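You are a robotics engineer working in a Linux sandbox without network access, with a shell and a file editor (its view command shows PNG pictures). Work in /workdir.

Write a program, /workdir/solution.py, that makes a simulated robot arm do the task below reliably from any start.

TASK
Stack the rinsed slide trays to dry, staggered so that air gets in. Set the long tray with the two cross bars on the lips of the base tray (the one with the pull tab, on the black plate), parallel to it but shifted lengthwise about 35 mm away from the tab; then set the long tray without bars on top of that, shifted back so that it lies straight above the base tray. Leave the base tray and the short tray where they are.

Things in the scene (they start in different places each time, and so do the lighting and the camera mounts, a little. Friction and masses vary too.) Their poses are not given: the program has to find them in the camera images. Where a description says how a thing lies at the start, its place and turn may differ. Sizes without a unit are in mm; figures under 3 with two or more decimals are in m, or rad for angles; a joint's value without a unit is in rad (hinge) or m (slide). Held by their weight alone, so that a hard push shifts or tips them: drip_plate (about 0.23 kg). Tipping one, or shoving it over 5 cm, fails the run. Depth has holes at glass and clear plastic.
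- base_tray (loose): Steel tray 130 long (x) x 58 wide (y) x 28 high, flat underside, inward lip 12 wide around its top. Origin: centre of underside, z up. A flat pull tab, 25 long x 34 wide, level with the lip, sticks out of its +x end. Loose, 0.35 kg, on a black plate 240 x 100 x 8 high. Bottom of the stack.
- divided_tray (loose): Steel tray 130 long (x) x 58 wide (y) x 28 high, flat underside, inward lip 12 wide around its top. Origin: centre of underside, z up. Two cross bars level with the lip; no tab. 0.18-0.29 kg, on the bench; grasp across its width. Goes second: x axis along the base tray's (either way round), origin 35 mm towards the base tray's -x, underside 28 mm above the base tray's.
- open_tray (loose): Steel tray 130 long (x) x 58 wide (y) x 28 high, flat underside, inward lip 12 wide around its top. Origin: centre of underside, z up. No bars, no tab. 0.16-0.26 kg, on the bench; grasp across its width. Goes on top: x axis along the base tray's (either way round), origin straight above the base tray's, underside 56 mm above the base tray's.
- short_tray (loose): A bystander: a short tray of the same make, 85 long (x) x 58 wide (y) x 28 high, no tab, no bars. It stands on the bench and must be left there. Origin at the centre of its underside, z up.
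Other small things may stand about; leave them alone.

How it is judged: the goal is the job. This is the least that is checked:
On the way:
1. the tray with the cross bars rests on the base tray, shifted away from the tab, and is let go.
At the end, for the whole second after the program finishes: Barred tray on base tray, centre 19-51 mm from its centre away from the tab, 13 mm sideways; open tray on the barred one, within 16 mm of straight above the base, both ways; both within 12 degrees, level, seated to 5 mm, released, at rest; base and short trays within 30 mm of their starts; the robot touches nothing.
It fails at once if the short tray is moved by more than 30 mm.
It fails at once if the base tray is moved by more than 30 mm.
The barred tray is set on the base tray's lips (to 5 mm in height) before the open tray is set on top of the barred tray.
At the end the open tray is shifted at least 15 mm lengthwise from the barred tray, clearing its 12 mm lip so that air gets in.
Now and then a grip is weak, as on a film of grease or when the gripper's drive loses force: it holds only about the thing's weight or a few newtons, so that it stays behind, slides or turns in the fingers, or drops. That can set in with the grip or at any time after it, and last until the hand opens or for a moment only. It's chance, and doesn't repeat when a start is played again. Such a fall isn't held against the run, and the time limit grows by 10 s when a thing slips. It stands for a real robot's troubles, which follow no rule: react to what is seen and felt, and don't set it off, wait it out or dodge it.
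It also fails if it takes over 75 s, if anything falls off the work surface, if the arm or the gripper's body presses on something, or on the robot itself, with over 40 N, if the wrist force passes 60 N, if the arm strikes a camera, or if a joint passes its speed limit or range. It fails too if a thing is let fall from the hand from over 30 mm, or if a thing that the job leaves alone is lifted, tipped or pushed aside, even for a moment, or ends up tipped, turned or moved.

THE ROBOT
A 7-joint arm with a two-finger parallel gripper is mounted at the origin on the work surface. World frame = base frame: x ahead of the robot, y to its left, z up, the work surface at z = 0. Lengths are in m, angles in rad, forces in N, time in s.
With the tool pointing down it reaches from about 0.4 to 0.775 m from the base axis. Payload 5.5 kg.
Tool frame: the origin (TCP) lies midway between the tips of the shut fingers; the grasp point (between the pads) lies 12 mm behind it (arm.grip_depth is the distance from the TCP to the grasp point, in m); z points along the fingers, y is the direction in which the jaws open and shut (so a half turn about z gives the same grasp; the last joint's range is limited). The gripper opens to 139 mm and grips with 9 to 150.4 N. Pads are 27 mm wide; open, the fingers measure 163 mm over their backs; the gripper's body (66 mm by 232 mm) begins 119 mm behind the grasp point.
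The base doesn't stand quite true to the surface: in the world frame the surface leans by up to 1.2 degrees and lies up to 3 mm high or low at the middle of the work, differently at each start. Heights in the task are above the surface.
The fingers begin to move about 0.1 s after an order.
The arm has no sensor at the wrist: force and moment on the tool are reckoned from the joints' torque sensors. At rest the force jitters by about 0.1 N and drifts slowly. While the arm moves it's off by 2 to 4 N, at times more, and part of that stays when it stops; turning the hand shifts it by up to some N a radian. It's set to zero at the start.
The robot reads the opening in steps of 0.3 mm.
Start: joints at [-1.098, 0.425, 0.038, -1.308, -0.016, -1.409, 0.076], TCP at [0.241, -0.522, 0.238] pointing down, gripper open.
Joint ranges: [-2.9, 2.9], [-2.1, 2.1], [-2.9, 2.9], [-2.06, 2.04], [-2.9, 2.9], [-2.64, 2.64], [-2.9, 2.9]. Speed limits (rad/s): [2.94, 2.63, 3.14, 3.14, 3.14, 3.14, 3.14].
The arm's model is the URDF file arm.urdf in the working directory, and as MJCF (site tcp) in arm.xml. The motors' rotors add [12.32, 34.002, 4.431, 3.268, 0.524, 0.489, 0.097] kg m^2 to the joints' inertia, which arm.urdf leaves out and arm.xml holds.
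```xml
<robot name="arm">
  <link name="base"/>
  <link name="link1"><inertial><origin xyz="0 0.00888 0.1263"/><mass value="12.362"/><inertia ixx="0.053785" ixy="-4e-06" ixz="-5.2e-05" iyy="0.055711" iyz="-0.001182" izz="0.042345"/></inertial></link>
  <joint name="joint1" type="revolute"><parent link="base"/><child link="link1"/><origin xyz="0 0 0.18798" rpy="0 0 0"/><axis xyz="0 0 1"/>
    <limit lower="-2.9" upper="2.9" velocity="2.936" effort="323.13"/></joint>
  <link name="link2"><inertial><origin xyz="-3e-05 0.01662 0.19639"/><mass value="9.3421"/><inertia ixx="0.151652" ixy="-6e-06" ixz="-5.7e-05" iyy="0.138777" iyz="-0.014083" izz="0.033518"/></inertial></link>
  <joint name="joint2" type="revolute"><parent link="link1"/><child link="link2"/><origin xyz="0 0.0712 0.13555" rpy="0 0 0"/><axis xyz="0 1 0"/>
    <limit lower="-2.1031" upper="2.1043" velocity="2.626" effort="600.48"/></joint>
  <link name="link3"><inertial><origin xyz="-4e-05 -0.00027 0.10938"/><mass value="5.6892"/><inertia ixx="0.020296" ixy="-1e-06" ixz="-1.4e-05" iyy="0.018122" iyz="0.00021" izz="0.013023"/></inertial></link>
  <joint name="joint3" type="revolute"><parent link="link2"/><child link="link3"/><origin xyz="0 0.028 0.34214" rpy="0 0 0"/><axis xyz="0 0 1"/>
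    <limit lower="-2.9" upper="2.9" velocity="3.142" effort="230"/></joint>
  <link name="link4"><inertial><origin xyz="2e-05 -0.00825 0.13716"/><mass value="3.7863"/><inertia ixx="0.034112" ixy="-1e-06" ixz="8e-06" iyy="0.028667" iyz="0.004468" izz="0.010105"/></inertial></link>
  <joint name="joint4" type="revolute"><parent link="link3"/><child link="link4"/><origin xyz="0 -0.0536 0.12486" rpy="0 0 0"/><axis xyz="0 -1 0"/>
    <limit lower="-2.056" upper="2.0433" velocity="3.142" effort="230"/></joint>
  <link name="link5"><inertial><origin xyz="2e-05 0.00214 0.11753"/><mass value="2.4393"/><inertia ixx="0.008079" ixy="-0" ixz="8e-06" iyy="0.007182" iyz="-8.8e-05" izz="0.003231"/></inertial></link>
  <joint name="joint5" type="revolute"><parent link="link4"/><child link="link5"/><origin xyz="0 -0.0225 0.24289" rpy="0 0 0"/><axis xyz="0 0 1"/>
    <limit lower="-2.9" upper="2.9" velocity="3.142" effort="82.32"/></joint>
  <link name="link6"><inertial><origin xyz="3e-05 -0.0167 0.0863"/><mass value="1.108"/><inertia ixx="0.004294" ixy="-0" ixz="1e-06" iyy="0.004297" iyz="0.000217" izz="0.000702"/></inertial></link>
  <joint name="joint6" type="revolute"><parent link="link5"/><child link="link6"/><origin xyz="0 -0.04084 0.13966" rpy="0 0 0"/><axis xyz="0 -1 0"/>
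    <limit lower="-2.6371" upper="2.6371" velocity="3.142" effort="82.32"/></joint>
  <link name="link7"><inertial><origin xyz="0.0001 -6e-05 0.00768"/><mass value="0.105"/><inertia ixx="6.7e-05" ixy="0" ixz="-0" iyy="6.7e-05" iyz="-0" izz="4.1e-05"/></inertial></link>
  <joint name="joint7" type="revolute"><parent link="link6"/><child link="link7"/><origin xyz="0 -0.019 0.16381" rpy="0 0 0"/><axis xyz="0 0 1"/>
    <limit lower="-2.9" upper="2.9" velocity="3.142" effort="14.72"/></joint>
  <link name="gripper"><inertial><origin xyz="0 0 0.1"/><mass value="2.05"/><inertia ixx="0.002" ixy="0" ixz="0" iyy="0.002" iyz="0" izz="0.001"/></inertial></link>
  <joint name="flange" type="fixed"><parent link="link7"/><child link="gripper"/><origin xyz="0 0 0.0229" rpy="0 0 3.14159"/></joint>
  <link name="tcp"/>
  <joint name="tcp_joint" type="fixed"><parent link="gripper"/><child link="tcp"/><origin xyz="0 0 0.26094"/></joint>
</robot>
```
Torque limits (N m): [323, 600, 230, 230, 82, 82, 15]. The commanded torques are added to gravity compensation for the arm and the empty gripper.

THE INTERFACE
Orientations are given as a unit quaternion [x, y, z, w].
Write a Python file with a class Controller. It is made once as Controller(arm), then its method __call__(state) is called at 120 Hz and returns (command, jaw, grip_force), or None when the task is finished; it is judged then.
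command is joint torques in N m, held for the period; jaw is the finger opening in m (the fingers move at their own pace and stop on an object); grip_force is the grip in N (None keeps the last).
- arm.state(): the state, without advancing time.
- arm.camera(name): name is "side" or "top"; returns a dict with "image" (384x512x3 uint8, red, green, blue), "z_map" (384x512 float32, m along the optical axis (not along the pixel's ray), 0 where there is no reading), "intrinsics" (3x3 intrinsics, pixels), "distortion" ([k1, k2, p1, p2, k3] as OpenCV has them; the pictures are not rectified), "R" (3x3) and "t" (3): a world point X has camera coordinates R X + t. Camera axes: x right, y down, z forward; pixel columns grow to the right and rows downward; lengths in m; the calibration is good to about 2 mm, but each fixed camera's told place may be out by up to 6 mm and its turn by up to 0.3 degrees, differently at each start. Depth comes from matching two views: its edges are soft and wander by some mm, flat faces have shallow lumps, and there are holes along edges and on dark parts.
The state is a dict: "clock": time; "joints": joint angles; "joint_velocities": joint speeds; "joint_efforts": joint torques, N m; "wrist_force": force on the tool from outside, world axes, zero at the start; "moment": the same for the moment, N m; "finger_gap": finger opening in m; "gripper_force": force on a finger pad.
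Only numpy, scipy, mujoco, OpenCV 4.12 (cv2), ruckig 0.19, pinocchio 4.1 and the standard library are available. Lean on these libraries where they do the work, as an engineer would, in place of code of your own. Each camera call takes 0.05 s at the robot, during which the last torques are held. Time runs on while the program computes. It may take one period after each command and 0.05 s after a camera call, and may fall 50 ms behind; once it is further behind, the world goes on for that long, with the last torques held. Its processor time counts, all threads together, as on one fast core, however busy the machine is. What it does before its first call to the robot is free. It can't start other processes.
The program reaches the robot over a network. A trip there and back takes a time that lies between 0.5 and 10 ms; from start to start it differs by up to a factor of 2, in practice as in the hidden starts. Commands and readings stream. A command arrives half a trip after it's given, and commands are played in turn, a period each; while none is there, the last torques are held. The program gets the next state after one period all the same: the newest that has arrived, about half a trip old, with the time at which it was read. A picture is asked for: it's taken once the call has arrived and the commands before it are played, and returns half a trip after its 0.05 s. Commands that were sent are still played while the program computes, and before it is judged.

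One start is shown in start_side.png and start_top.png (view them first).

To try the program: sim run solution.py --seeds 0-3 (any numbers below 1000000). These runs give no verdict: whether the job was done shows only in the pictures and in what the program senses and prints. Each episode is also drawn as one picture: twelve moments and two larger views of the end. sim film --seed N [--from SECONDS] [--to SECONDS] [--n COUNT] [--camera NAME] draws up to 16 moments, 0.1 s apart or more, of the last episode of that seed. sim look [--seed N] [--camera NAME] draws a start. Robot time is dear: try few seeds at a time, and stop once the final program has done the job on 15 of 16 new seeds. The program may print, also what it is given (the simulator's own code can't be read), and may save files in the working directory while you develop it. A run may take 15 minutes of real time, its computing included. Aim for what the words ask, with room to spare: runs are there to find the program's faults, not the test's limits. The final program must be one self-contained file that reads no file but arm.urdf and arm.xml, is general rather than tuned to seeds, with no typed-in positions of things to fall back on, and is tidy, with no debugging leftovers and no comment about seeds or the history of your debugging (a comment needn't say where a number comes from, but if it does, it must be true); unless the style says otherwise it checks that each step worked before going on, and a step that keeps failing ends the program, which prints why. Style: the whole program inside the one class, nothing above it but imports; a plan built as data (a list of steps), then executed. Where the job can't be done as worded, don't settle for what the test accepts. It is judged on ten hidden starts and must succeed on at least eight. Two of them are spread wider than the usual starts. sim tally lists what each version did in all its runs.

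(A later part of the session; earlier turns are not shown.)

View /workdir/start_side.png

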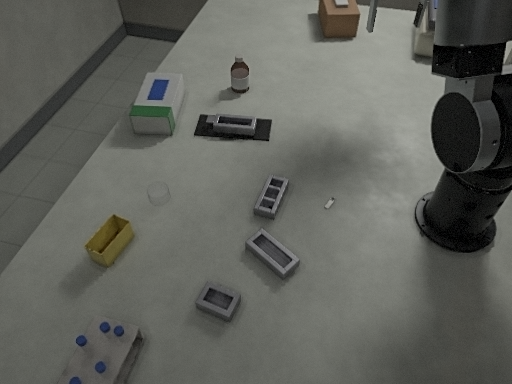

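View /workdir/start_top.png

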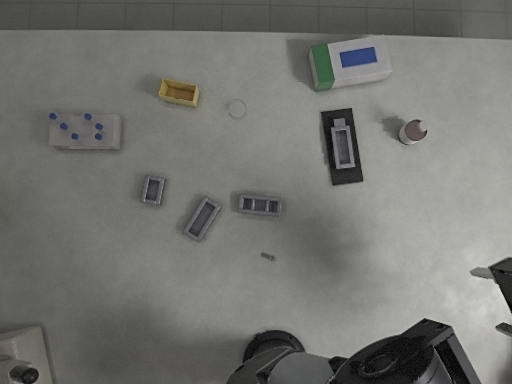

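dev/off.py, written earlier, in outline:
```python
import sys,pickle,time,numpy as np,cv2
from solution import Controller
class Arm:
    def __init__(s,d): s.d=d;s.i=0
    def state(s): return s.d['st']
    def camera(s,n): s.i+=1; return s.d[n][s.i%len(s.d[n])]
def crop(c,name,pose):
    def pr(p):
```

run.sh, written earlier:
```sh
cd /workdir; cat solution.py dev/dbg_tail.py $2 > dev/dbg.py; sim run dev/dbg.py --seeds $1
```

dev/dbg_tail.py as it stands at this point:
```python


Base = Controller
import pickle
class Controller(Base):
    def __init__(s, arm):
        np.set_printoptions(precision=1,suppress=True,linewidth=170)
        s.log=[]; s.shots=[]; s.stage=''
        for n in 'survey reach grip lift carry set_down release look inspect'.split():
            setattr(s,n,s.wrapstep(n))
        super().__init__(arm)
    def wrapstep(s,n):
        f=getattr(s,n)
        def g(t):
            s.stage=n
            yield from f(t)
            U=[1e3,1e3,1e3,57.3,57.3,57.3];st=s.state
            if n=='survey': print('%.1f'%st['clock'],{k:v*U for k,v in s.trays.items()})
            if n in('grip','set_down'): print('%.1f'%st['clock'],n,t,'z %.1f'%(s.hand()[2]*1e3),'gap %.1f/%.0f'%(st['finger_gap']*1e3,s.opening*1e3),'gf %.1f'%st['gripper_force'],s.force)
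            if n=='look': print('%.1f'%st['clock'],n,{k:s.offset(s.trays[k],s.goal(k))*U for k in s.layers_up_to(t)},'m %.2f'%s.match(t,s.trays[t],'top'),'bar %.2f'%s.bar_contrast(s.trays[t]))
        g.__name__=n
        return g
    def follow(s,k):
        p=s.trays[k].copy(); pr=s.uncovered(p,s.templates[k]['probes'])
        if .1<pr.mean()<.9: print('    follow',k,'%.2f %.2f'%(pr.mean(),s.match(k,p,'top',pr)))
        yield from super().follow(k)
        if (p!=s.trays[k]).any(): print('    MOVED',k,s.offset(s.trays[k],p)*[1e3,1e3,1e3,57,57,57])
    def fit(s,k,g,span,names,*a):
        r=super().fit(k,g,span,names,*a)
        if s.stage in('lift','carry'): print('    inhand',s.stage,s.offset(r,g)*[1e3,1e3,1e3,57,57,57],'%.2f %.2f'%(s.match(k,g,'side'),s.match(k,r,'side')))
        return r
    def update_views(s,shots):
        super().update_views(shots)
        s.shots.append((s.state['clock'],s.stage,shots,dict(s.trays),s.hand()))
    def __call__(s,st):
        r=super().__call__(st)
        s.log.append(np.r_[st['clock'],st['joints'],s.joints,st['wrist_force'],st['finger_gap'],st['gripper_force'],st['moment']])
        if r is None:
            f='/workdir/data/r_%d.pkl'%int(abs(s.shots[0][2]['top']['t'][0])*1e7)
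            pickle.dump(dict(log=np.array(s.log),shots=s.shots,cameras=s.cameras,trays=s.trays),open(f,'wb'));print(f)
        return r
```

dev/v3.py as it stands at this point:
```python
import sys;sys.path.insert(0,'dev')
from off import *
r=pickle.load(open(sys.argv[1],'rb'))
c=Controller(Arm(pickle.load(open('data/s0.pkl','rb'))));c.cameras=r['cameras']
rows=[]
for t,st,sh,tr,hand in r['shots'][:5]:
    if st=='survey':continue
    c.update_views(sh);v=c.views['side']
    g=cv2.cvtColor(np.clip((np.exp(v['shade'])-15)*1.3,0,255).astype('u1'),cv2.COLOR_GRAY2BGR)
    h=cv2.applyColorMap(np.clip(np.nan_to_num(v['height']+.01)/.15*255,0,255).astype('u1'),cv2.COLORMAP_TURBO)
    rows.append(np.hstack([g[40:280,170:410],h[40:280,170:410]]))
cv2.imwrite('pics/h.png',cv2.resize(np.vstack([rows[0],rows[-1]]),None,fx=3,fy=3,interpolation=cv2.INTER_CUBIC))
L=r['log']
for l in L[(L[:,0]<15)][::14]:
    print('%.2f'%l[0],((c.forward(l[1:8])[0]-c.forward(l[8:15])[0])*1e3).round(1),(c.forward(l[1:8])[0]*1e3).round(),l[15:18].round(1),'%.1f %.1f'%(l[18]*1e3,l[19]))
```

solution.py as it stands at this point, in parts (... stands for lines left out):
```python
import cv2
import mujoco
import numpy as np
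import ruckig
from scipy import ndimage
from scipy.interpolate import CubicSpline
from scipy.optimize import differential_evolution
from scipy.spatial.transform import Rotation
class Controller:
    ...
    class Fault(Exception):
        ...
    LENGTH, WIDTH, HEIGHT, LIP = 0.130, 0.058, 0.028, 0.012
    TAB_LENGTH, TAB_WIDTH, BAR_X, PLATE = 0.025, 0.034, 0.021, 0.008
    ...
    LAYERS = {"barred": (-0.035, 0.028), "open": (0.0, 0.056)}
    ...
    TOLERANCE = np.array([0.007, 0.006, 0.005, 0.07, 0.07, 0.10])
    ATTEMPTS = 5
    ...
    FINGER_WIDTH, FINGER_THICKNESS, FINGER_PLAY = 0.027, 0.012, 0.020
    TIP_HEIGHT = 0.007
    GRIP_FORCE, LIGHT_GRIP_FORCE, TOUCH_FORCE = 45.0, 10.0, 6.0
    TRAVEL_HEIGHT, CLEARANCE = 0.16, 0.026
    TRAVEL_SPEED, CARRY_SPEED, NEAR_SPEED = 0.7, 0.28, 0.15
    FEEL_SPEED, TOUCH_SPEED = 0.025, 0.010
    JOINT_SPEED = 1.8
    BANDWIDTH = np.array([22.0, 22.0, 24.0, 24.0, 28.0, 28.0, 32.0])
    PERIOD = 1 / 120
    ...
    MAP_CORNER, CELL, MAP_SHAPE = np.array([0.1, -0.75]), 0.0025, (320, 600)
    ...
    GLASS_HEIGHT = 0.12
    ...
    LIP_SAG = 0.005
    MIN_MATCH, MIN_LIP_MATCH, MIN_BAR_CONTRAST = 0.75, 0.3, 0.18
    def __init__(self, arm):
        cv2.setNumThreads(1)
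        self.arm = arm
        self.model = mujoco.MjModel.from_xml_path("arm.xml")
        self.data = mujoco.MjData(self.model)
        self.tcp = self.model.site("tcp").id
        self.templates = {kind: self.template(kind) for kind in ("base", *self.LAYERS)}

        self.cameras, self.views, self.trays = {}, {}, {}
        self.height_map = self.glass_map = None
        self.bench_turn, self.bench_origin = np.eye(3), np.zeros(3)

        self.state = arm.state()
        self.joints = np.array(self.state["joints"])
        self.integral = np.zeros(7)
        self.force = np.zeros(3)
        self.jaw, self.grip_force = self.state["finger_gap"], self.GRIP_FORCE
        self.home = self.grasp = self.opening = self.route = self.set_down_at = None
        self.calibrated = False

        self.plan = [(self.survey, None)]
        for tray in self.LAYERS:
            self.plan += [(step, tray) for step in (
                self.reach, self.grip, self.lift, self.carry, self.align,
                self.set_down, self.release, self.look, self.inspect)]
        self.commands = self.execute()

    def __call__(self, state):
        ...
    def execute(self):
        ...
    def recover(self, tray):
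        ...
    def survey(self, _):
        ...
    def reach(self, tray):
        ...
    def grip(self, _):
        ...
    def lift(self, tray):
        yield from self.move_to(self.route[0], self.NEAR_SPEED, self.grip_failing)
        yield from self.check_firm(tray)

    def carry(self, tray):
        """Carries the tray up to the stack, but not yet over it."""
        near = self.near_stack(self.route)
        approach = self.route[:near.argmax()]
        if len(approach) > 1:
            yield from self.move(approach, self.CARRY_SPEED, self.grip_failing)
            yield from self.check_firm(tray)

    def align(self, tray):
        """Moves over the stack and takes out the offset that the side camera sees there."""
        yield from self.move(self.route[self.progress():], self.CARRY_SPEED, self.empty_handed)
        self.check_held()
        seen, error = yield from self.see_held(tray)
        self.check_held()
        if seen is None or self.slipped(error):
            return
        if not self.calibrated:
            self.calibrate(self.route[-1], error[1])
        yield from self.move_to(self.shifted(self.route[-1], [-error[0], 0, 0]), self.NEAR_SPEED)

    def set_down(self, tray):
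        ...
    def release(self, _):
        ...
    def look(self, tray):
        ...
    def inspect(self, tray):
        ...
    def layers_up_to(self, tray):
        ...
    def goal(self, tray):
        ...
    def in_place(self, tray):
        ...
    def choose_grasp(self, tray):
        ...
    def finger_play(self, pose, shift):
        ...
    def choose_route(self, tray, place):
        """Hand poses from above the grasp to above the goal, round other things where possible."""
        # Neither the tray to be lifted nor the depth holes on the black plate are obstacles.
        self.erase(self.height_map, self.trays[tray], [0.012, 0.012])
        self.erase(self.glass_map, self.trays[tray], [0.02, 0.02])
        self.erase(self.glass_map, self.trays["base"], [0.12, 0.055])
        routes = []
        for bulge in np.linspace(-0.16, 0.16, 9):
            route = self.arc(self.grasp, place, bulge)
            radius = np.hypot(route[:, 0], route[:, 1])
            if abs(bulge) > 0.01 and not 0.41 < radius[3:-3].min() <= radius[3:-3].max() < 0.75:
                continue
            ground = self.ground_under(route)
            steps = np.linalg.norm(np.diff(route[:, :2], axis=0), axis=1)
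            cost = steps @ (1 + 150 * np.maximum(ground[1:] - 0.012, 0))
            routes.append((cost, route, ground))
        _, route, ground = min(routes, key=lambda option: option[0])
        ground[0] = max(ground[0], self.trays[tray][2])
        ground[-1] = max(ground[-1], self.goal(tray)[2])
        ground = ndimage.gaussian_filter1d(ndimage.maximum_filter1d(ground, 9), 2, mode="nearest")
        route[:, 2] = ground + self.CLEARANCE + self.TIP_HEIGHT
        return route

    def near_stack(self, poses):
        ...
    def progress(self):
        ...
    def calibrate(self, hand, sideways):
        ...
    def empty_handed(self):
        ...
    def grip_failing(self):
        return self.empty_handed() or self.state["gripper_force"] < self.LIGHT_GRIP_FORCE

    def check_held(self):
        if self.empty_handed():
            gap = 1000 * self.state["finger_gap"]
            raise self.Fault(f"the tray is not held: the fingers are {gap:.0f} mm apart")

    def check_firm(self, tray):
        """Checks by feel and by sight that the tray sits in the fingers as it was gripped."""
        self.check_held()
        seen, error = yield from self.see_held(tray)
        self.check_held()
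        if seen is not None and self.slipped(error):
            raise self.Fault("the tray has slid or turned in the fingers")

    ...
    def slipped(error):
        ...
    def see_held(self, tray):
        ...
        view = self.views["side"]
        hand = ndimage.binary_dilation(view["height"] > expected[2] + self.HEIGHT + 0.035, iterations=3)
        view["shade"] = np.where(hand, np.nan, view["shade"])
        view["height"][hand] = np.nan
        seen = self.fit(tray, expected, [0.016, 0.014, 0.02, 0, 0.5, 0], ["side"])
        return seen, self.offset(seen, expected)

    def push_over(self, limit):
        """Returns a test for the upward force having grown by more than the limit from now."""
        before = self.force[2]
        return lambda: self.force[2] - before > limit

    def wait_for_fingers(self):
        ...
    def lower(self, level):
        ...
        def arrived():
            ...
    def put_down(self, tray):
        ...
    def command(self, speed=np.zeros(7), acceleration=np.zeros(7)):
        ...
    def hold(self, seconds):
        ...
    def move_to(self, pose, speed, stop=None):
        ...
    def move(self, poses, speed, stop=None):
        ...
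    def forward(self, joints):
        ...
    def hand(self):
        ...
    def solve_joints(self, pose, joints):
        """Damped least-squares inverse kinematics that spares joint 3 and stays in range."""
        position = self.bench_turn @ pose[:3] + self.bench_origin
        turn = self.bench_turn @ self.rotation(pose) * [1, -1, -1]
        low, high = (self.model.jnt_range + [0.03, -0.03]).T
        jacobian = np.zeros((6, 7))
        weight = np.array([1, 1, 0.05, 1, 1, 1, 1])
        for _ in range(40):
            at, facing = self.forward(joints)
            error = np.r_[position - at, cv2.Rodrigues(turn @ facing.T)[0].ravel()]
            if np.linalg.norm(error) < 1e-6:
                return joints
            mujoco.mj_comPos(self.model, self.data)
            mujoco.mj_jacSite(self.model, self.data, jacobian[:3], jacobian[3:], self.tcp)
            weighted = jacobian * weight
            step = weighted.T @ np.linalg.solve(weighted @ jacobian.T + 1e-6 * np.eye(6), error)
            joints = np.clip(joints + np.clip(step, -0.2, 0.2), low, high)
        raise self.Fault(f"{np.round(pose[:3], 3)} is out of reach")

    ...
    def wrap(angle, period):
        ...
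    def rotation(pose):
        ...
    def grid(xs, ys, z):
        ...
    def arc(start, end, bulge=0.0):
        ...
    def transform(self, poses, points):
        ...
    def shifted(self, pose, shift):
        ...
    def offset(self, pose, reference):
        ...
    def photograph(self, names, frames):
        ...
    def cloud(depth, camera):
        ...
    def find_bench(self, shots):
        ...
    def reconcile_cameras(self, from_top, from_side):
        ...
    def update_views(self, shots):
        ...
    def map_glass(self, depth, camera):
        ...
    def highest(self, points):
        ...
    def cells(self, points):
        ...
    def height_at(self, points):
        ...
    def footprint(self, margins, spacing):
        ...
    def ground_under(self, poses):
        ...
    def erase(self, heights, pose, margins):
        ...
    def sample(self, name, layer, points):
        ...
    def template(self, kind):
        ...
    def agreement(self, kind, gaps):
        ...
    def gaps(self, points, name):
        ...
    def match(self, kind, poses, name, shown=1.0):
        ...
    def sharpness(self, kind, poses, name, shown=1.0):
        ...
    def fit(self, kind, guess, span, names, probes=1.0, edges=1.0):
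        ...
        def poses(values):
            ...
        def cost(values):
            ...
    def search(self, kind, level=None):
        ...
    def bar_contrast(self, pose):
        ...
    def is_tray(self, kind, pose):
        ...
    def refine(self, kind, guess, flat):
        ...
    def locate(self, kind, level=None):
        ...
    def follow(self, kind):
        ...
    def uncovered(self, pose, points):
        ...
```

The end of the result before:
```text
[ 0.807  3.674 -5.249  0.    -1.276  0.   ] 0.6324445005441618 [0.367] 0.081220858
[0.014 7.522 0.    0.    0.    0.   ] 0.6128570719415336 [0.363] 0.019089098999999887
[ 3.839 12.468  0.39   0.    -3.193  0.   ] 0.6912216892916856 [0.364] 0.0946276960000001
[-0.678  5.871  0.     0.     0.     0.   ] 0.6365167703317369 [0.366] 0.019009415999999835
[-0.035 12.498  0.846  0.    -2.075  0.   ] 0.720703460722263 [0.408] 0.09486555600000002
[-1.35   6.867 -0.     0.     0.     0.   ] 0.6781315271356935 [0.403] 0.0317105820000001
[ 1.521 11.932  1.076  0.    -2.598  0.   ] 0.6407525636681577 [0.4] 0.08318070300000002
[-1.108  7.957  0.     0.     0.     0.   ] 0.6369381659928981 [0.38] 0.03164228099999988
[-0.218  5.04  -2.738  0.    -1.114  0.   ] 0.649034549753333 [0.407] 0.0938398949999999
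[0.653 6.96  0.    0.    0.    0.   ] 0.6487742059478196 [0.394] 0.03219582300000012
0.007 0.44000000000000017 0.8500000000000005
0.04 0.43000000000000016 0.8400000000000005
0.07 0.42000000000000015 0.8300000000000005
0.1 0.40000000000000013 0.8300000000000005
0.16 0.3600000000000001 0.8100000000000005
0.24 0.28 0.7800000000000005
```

```bash
cd /workdir; cat > dev/v5.py <<'E'
import sys;sys.path.insert(0,'dev')
from off import *
from scipy.optimize import least_squares
c=Controller(Arm(pickle.load(open('data/s0.pkl','rb'))))
for q3 in np.arange(-1,1.01,.2):
    def f(x):
        p,R=c.forward([0,x[0],q3,-2.026,x[1],x[2],0]);return [p[2]-.007,R[0,2],R[1,2]]
    x=least_squares(f,[.4,0,-.7]).x
    print(round(q3,1),x,np.hypot(*c.forward([0,x[0],q3,-2.026,x[1],x[2],0])[0][:2]))
E
python3 dev/v5.py
```

```text
-1.0 [ 0.766  0.879 -0.859] 0.33208524110122173
-0.8 [ 0.634  0.665 -0.76 ] 0.3491762854861985
-0.6 [ 0.544  0.466 -0.708] 0.3695312834837641
-0.4 [ 0.484  0.29  -0.686] 0.3916467352201433
-0.2 [ 0.445  0.136 -0.683] 0.41455118594588297
-0.0 [ 0.424  0.    -0.692] 0.43761270344465136
0.2 [ 0.416 -0.123 -0.711] 0.4603376372937624
0.4 [ 0.421 -0.239 -0.738] 0.48227732901338743
0.6 [ 0.44  -0.351 -0.776] 0.5030004995548477
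0.8 [ 0.475 -0.463 -0.827] 0.5220857374646487
1.0 [ 0.531 -0.578 -0.896] 0.5391111277631617
```

```bash
cd /workdir; cat dev/hdr.py > dev/p4.py; cat >> dev/p4.py <<'E'
between('        """Damped least-squares inverse','        position = self.bench_turn @ pose','''        """Damped least-squares inverse kinematics; joint 3 swings the elbow aside near the base."""
''')
rep('''        weight = np.array([1, 1, 0.05, 1, 1, 1, 1])
''','''        joints = joints.copy()
        joints[2] = self.elbow_swing - 25 * max(0.54 - np.hypot(*position[:2]), 0) ** 2
''')
rep('''            weighted = jacobian * weight
            step = weighted.T @ np.linalg.solve(weighted @ jacobian.T + 1e-6 * np.eye(6), error)''','''            jacobian[:, 2] = 0
            step = jacobian.T @ np.linalg.solve(jacobian @ jacobian.T + 1e-6 * np.eye(6), error)''')
rep("        self.integral = np.zeros(7)\n","        self.elbow_swing = self.joints[2]\n        self.integral = np.zeros(7)\n")
rep("not 0.41 < radius[3:-3].min() <= radius[3:-3].max() < 0.75","not 0.39 < radius[3:-3].min() <= radius[3:-3].max() < 0.77")
between("        seen, error = yield from self.see_held(tray)\n        self.check_held()\n        if seen is None","        if not self.calibrated",'''        expected = yield from self.view_held(tray)
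        if expected is None or self.slipped(tray, expected):
            return
        seen = self.fit(tray, expected, [0.016, 0.014, 0, 0, 0, 0], ["side"])
        error = self.offset(seen, expected)
''')
between("        seen, error = yield from self.see_held(tray)","    def push_over",'''        expected = yield from self.view_held(tray)
        if expected is not None and self.slipped(tray, expected):
            raise self.Fault("the tray has slid or turned in the fingers")

    def view_held(self, tray):
        """Takes a side view without the hand; returns where the tray should be, if that shows."""
        self.update_views((yield from self.photograph(("side",), frames=2)))
        self.check_held()
        along = self.offset(self.trays[tray], self.grasp)[0]
        expected = self.shifted(self.hand(), [along, 0, -self.TIP_HEIGHT])
        view = self.views["side"]
        hand = view["height"] > expected[2] + self.HEIGHT + 0.035
        hand = ndimage.binary_dilation(hand, iterations=3)
        view["shade"][hand] = view["height"][hand] = np.nan
        edges = self.transform(expected[None], self.templates[tray]["on"])
        return expected if np.isfinite(self.sample("side", "shade", edges)).mean() > 0.2 else None

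    def slipped(self, tray, expected):
        """Whether the side view shows the tray clearly lower or more tilted than expected."""
        seen = self.fit(tray, expected, [0.016, 0.014, 0.02, 0, 0.5, 0], ["side"])
        error = self.offset(seen, expected)
        return error[2] < -0.010 or abs(error[4]) > 0.15

''')
rep('''        yield from self.move_to(self.route[0], self.NEAR_SPEED, self.grip_failing)
        yield from self.check_firm(tray)
''','''        yield from self.move_held(tray, np.linspace(self.hand(), self.route[0], 8), self.NEAR_SPEED)
''')
rep('''            yield from self.move(approach, self.CARRY_SPEED, self.grip_failing)
            yield from self.check_firm(tray)
''','''            yield from self.move_held(tray, approach, self.CARRY_SPEED)
''')
between("    def check_firm","        expected = yield from self.view_held",'''    def move_held(self, tray, poses, speed):
        """Moves the tray, and checks by feel and by sight that it sits as it was gripped."""
        stopped = yield from self.move(poses, speed, self.grip_failing)
        self.check_held()
        if stopped:
            raise self.Fault("the grip lost its force")
''')
open('solution.py','w').write(s)
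s=open('dev/dbg_tail.py').read()
rep("carry set_down","carry align set_down");rep("('lift','carry')","('lift','carry','align')")
rep("s.shots.append((s.state['clock'],s.stage,shots,","s.shots.append((s.state['clock'],s.stage,pickle.loads(pickle.dumps(shots)),")
rep("{k:v*U for k,v in s.trays.items()}","*[(v*U)[[0,1,3]] for k,v in s.trays.items()]")
open('dev/dbg_tail.py','w').write(s)
E
python3 dev/p4.py; time sh dev/run.sh 0-5
```

```text
seed 0: ran (33.42 s, 0.76 s of it while the program computed)
  peaks (forces smoothed over 0.04 s; joint_speed as a share of its limit): {'wrist_N': 10.07, 'joint_speed': 0.42}
  printed:
    1.6 [ 543.1 -234.9  346.9] [601.  398.4 127.5] [493.6 229.8   8.1]
    6.8 grip barred z 7.0 gap 57.9/97 gf 45.0 [-2.   0.7 -0.5]
        inhand lift [-3.1  2.8  1.1  0.   2.7  0. ] 0.70 0.77
        inhand carry [-0.1  3.7  2.4  0.   0.3  0. ] 0.69 0.71
        inhand align [-0.3 -1.7 -1.4  0.   0.5  0. ] 0.64 0.67
        inhand align [-1.  -0.7  0.   0.   0.   0. ] 0.64 0.67
    13.6 set_down barred z 43.3 gap 57.9/97 gf 10.0 [-7.8 -1.7  4.3]
        follow base 0.25 0.93
    17.3 look {'barred': array([ 1.1,  1.4,  0. , -0.3,  0. ,  0. ])} m 0.90 bar 0.65
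    22.3 grip open z 7.0 gap 57.9/97 gf 45.0 [-9.  -2.8 -0.4]
        inhand lift [ 3.3  2.   8.   0.  -6.7  0. ] 0.66 0.67
        inhand carry [-3.2  0.7  0.5  0.   0.9  0. ] 0.65 0.72
        inhand align [-2.4  1.8  1.6  0.   0.3  0. ] 0.60 0.65
        inhand align [-1.3 -0.6 -0.   0.   0.   0. ] 0.60 0.64
    28.4 set_down open z 71.6 gap 57.9/97 gf 10.0 [-8.4 -0.1  9.6]
        follow barred 0.27 0.96
    32.1 look {'barred': array([ 1.1,  1.4,  0. , -0.3,  0. ,  0. ]), 'open': array([-0.6, -0.2,  0. , -1.1,  0. ,  0. ])} m 0.88 bar 0.01
    The trays are stacked.
    /workdir/data/r_298501.pkl
seed 1: ran (73.33 s, 1.76 s of it while the program computed)
  peaks (forces smoothed over 0.04 s; joint_speed as a share of its limit): {'wrist_N': 11.65, 'joint_speed': 0.49}
  printed:
    1.6 [ 438.2 -168.1   38.4] [458.5 141.5  21.5] [521.8 454.4  19. ]
    6.4 grip barred z 7.0 gap 57.9/95 gf 45.0 [1.1 8.2 1.9]
        inhand lift [ 0.   5.5 -1.4  0.   0.7  0. ] 0.60 0.68
        inhand carry [ 1.1  8.2  0.5  0.  -0.1  0. ] 0.60 0.65
        inhand align [ 6.3 10.9  0.5  0.  -3.   0. ] 0.62 0.74
        inhand align [ 2.7  7.3 -0.   0.   0.   0. ] 0.62 0.72
    13.2 set_down barred z 34.0 gap 57.9/95 gf 11.1 [1.3 7.4 4.4]
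        follow base 0.30 0.91
    17.0 look {'barred': array([ 1.4,  1.7,  0. , -0. ,  0. ,  0. ])} m 0.92 bar 0.46
    22.4 grip open z 7.0 gap 57.9/97 gf 16.7 [1.6 7.3 1. ]
    22.8 s: lift (open): the tray is not held: the fingers are 40 mm apart
        follow base 0.27 0.90
    28.0 look {'barred': array([ 1.4,  1.7,  0. , -0. ,  0. ,  0. ]), 'open': array([452. , 434. , -64. , -19.7,   0. ,   0. ])} m 0.96 bar -0.03
    33.5 grip open z 7.0 gap 57.9/97 gf 45.0 [0.5 7.5 0.9]
        inhand lift [  6.9  -3.1  17.    0.  -19.7   0. ] 0.56 0.61
    34.4 s: lift (open): the tray has slid or turned in the fingers
        follow base 0.27 0.93
    42.6 look {'barred': array([ 1.4,  1.7,  0. , -0. ,  0. ,  0. ]), 'open': array([451.7, 432.5, -64. , -19.7,   0. ,   0. ])} m 0.96 bar -0.03
    48.1 grip open z 7.0 gap 57.9/97 gf 45.0 [1.6 6.9 0.7]
        inhand lift [ 3.8 -1.7  6.7  0.  -8.4  0. ] 0.63 0.64
        inhand carry [1.5 1.2 2.8 0.  4.  0. ] 0.63 0.67
        inhand align [9.8 3.1 2.2 0.  6.  0. ] 0.66 0.73
        inhand align [13.6  5.8  0.   0.   0.   0. ] 0.66 0.77
    55.1 set_down open z 71.3 gap 57.9/97 gf 10.0 [0.1 9.9 8.5]
        follow barred 0.20 0.83
    58.9 look {'barred': array([ 1.4,  1.7,  0. , -0. ,  0. ,  0. ]), 'open': array([-11.5,  -0.3,   0. ,  -1.3,   0. ,   0. ])} m 0.86 bar -0.03
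    58.9 s: inspect (open): the open tray is off by [-12.  -0.   0.] mm and [-1.  0.  0.] degrees
        follow barred 0.20 0.83
        MOVED barred [ 0.3 -2.1  0.  -2.9  0.   0. ]
    60.4 look {'barred': array([ 1.8, -0.3,  0. , -3. ,  0. ,  0. ]), 'open': array([-10.9,  -0.1,   0. ,   0.1,   0. ,   0. ])} m 0.84 bar -0.03
    64.7 grip open z 71.0 gap 57.9/97 gf 45.0 [1.7 9.3 0.6]
        inhand lift [-0.5  2.4 -0.2  0.  -1.5  0. ] 0.69 0.74
        inhand align [5.4 4.1 3.2 0.  7.  0. ] 0.67 0.69
        inhand align [-0.6  5.6  0.   0.   0.   0. ] 0.67 0.66
    68.2 set_down open z 70.8 gap 57.9/97 gf 10.0 [ 0.2 10.3 11.4]
        follow barred 0.27 0.86
    71.9 look {'barred': array([ 1.8, -0.3,  0. , -3. ,  0. ,  0. ]), 'open': array([ 0.4,  0.4,  0. , -1.2,  0. ,  0. ])} m 0.85 bar 0.00
    The trays are stacked.
    /workdir/data/r_511891.pkl
seed 2: ran (35.38 s, 1.1 s of it while the program computed)
  peaks (forces smoothed over 0.04 s; joint_speed as a share of its limit): {'wrist_N': 9.03, 'joint_speed': 0.39}
  printed:
    1.6 [ 616.6 -250.7  175.6] [533.1 241.6  32.6] [622.6 345.6 144.2]
    6.6 grip barred z 7.0 gap 57.9/97 gf 45.0 [-1.   1.7  1.5]
        inhand lift [-0.6  0.1  5.8  0.   3.2  0. ] 0.66 0.68
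        inhand carry [ 0.9 -2.9 -2.9  0.  -1.1  0. ] 0.62 0.66
        inhand align [-3.7  7.3  4.3  0.  -1.3  0. ] 0.62 0.68
        inhand align [-1.1  2.2  0.   0.   0.   0. ] 0.62 0.64
    13.1 set_down barred z 42.7 gap 57.9/97 gf 10.0 [-0.2  1.3  5. ]
        follow base 0.25 0.89
    16.9 look {'barred': array([ 0.4, -1.1,  0. , -0.1,  0. ,  0. ])} m 0.90 bar 0.54
    22.1 grip open z 7.0 gap 57.9/97 gf 45.0 [0.2 0.4 0.3]
        inhand lift [-0.3  3.7  0.3  0.   0.2  0. ] 0.74 0.82
        inhand carry [-2.2  0.4  0.8  0.   0.3  0. ] 0.67 0.67
        inhand align [-0.9 -4.5 -3.1  0.   0.5  0. ] 0.60 0.66
        inhand align [-2.  -0.5  0.   0.   0.   0. ] 0.60 0.63
    28.8 set_down open z 71.1 gap 57.9/97 gf 10.0 [0.4 1.8 8.7]
        follow barred 0.23 0.85
    32.6 s: look (open): the open tray is not to be seen upright
        follow barred 0.25 0.75
    34.0 look {'barred': array([ 0.4, -1.1,  0. , -0.1,  0. ,  0. ]), 'open': array([-2. , -0.2,  0. ,  0.5,  0. ,  0. ])} m 0.82 bar -0.01
    The trays are stacked.
    /workdir/data/r_193523.pkl
seed 3: stopped at 11.46 s: the arm or the gripper's body pressed on something with over 40 N (11.46 s, 0.3 s of it while the program computed)
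  peaks (forces smoothed over 0.04 s; joint_speed as a share of its limit): {'wrist_N': 90.65, 'joint_speed': 0.59}
  printed:
    1.5 [ 410.8 -210.    22.1] [451.   69.  141.6] [443.3 381.1 125.8]
    6.3 grip barred z 7.0 gap 57.9/97 gf 45.0 [-0.8 -0.1  2.7]
        inhand lift [-1.3  0.1  3.6  0.  -0.7  0. ] 0.73 0.76
        inhand carry [-1.1 -0.3  2.4  0.   0.3  0. ] 0.65 0.66
seed 4: ran (30.26 s, 0.79 s of it while the program computed)
  peaks (forces smoothed over 0.04 s; joint_speed as a share of its limit): {'wrist_N': 23.71, 'joint_speed': 0.56}
  printed:
    1.5 [ 567.8 -161.2  329.5] [639.5 160.6  73.2] [591.9 -20.6 144.9]
    6.5 grip barred z 7.0 gap 57.9/97 gf 45.0 [0.  4.2 3.6]
        inhand lift [-0.5 -0.9 -6.4  0.   0.4  0. ] 0.60 0.76
        inhand carry [-4.3 -1.8 -4.   0.  -0.1  0. ] 0.61 0.80
        inhand align [-5.4  0.  -5.6  0.   0.2  0. ] 0.54 0.66
        inhand align [-9.4  5.3 -0.   0.   0.   0. ] 0.54 0.61
    11.9 set_down barred z 48.9 gap 57.9/97 gf 10.0 [ 1.7  2.1 15.6]
        follow base 0.23 0.90
    15.7 look {'barred': array([ 4.7, -5.7,  0. ,  0.2,  0. ,  0. ])} m 0.86 bar 0.56
    20.4 grip open z 7.0 gap 57.9/97 gf 45.0 [ 2.5 -0.3  2.9]
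        inhand lift [-2.5 -0.8  0.8  0.   1.7  0. ] 0.75 0.76
        inhand carry [-0.7  0.3  1.2  0.   0.4  0. ] 0.77 0.77
        inhand align [-1.  -0.7 -4.5  0.   0.4  0. ] 0.63 0.73
        inhand align [-4.2  3.3 -0.   0.   0.   0. ] 0.63 0.69
    25.2 set_down open z 75.2 gap 57.9/97 gf 10.0 [2.5 0.1 3.2]
        follow barred 0.42 0.82
    28.9 look {'barred': array([ 4.7, -5.7,  0. ,  0.2,  0. ,  0. ]), 'open': array([ 2.7, -0.8,  0. ,  0.4,  0. ,  0. ])} m 0.83 bar -0.01
    The trays are stacked.
    /workdir/data/r_395917.pkl
seed 5: ran (32.98 s, 0.8 s of it while the program computed)
  peaks (forces smoothed over 0.04 s; joint_speed as a share of its limit): {'wrist_N': 8.64, 'joint_speed': 0.42}
  printed:
    1.6 [ 658.  -215.     0.9] [588.9 138.7   6.2] [417.1 306.3  55.9]
    6.4 grip barred z 7.0 gap 57.9/97 gf 45.0 [ 0.2 -5.   0. ]
        inhand lift [-0.4  3.1  1.8  0.   2.5  0. ] 0.62 0.64
        inhand carry [-0.2 -2.7 -3.4  0.   0.8  0. ] 0.59 0.64
        inhand align [-4.3  3.  -1.5  0.   2.4  0. ] 0.61 0.64
        inhand align [-4.1  3.5  0.   0.   0.   0. ] 0.61 0.59
    12.2 set_down barred z 43.3 gap 57.9/97 gf 10.0 [-1.6 -2.8  8.2]
        follow base 0.23 0.95
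    16.0 look {'barred': array([ 1.1, -0.5,  0. ,  0. ,  0. ,  0. ])} m 0.92 bar 0.43
    21.2 grip open z 7.0 gap 57.9/97 gf 45.0 [ 0.2 -6.8  0.9]
        inhand lift [-0.3 -2.8 -0.6  0.   0.2  0. ] 0.73 0.74
        inhand carry [-0.7 -3.1 -1.2  0.   0.8  0. ] 0.65 0.64
        inhand align [  1.8 -11.3  -8.5   0.    1.1   0. ] 0.59 0.57
        inhand align [-1.1 -0.  -0.   0.   0.   0. ] 0.59 0.56
    27.8 set_down open z 71.7 gap 57.9/97 gf 10.0 [-1.9 -1.9  9.2]
        follow barred 0.30 0.94
    31.6 look {'barred': array([ 1.1, -0.5,  0. ,  0. ,  0. ,  0. ]), 'open': array([ 0.9, -0. ,  0. , -0.2,  0. ,  0. ])} m 0.86 bar 0.00
    The trays are stacked.
    /workdir/data/r_376292.pkl
seed 0 drawn, picture: /workdir/pics/film_16_0.png
seed 1 drawn, picture: /workdir/pics/film_16_1.png
seed 2 drawn, picture: /workdir/pics/film_16_2.png
seed 3 drawn, picture: /workdir/pics/film_16_3.png
seed 4 drawn, picture: /workdir/pics/film_16_4.png
seed 5 drawn, picture: /workdir/pics/film_16_5.png
6 run

real	0m53.649s
user	0m0.026s
sys	0m0.004s
```

View /workdir/pics/film_16_3.png

```bash
cd /workdir; cat > dev/v6.py <<'E'
import sys;sys.path.insert(0,'dev')
from off import *
T=[]
for f in sys.argv[1:]:
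  r=pickle.load(open(f'data/r_{f}.pkl','rb'))
  c=Controller(Arm(pickle.load(open('data/s0.pkl','rb'))));c.cameras=r['cameras']
  for t,st,sh,tr,hand in r['shots']:
    if st not in('lift','carry','align'):continue
    cam=c.cameras['side'];q=cam['K']@(cam['R']@(hand[:3]+[0,0,.015])+cam['t']);q=q[:2]/q[2]
    g=np.clip((np.exp(sh['side']['shade'])-15)*1.4,0,255).astype('u1')
    g=cv2.resize(cv2.getRectSubPix(g,(90,90),tuple(q)),None,fx=3.3,fy=3.3,interpolation=cv2.INTER_CUBIC)
    cv2.putText(g,'%s %s %.0f'%(f,st,t),(3,290),0,.5,255);T.append(g)
while len(T)%6:T.append(T[0]*0)
cv2.imwrite('pics/h.png',np.vstack([np.hstack(T[i:i+6]) for i in range(0,len(T),6)]))
E
python3 dev/v6.py 511891 395917 376292
```

View /workdir/pics/h.png

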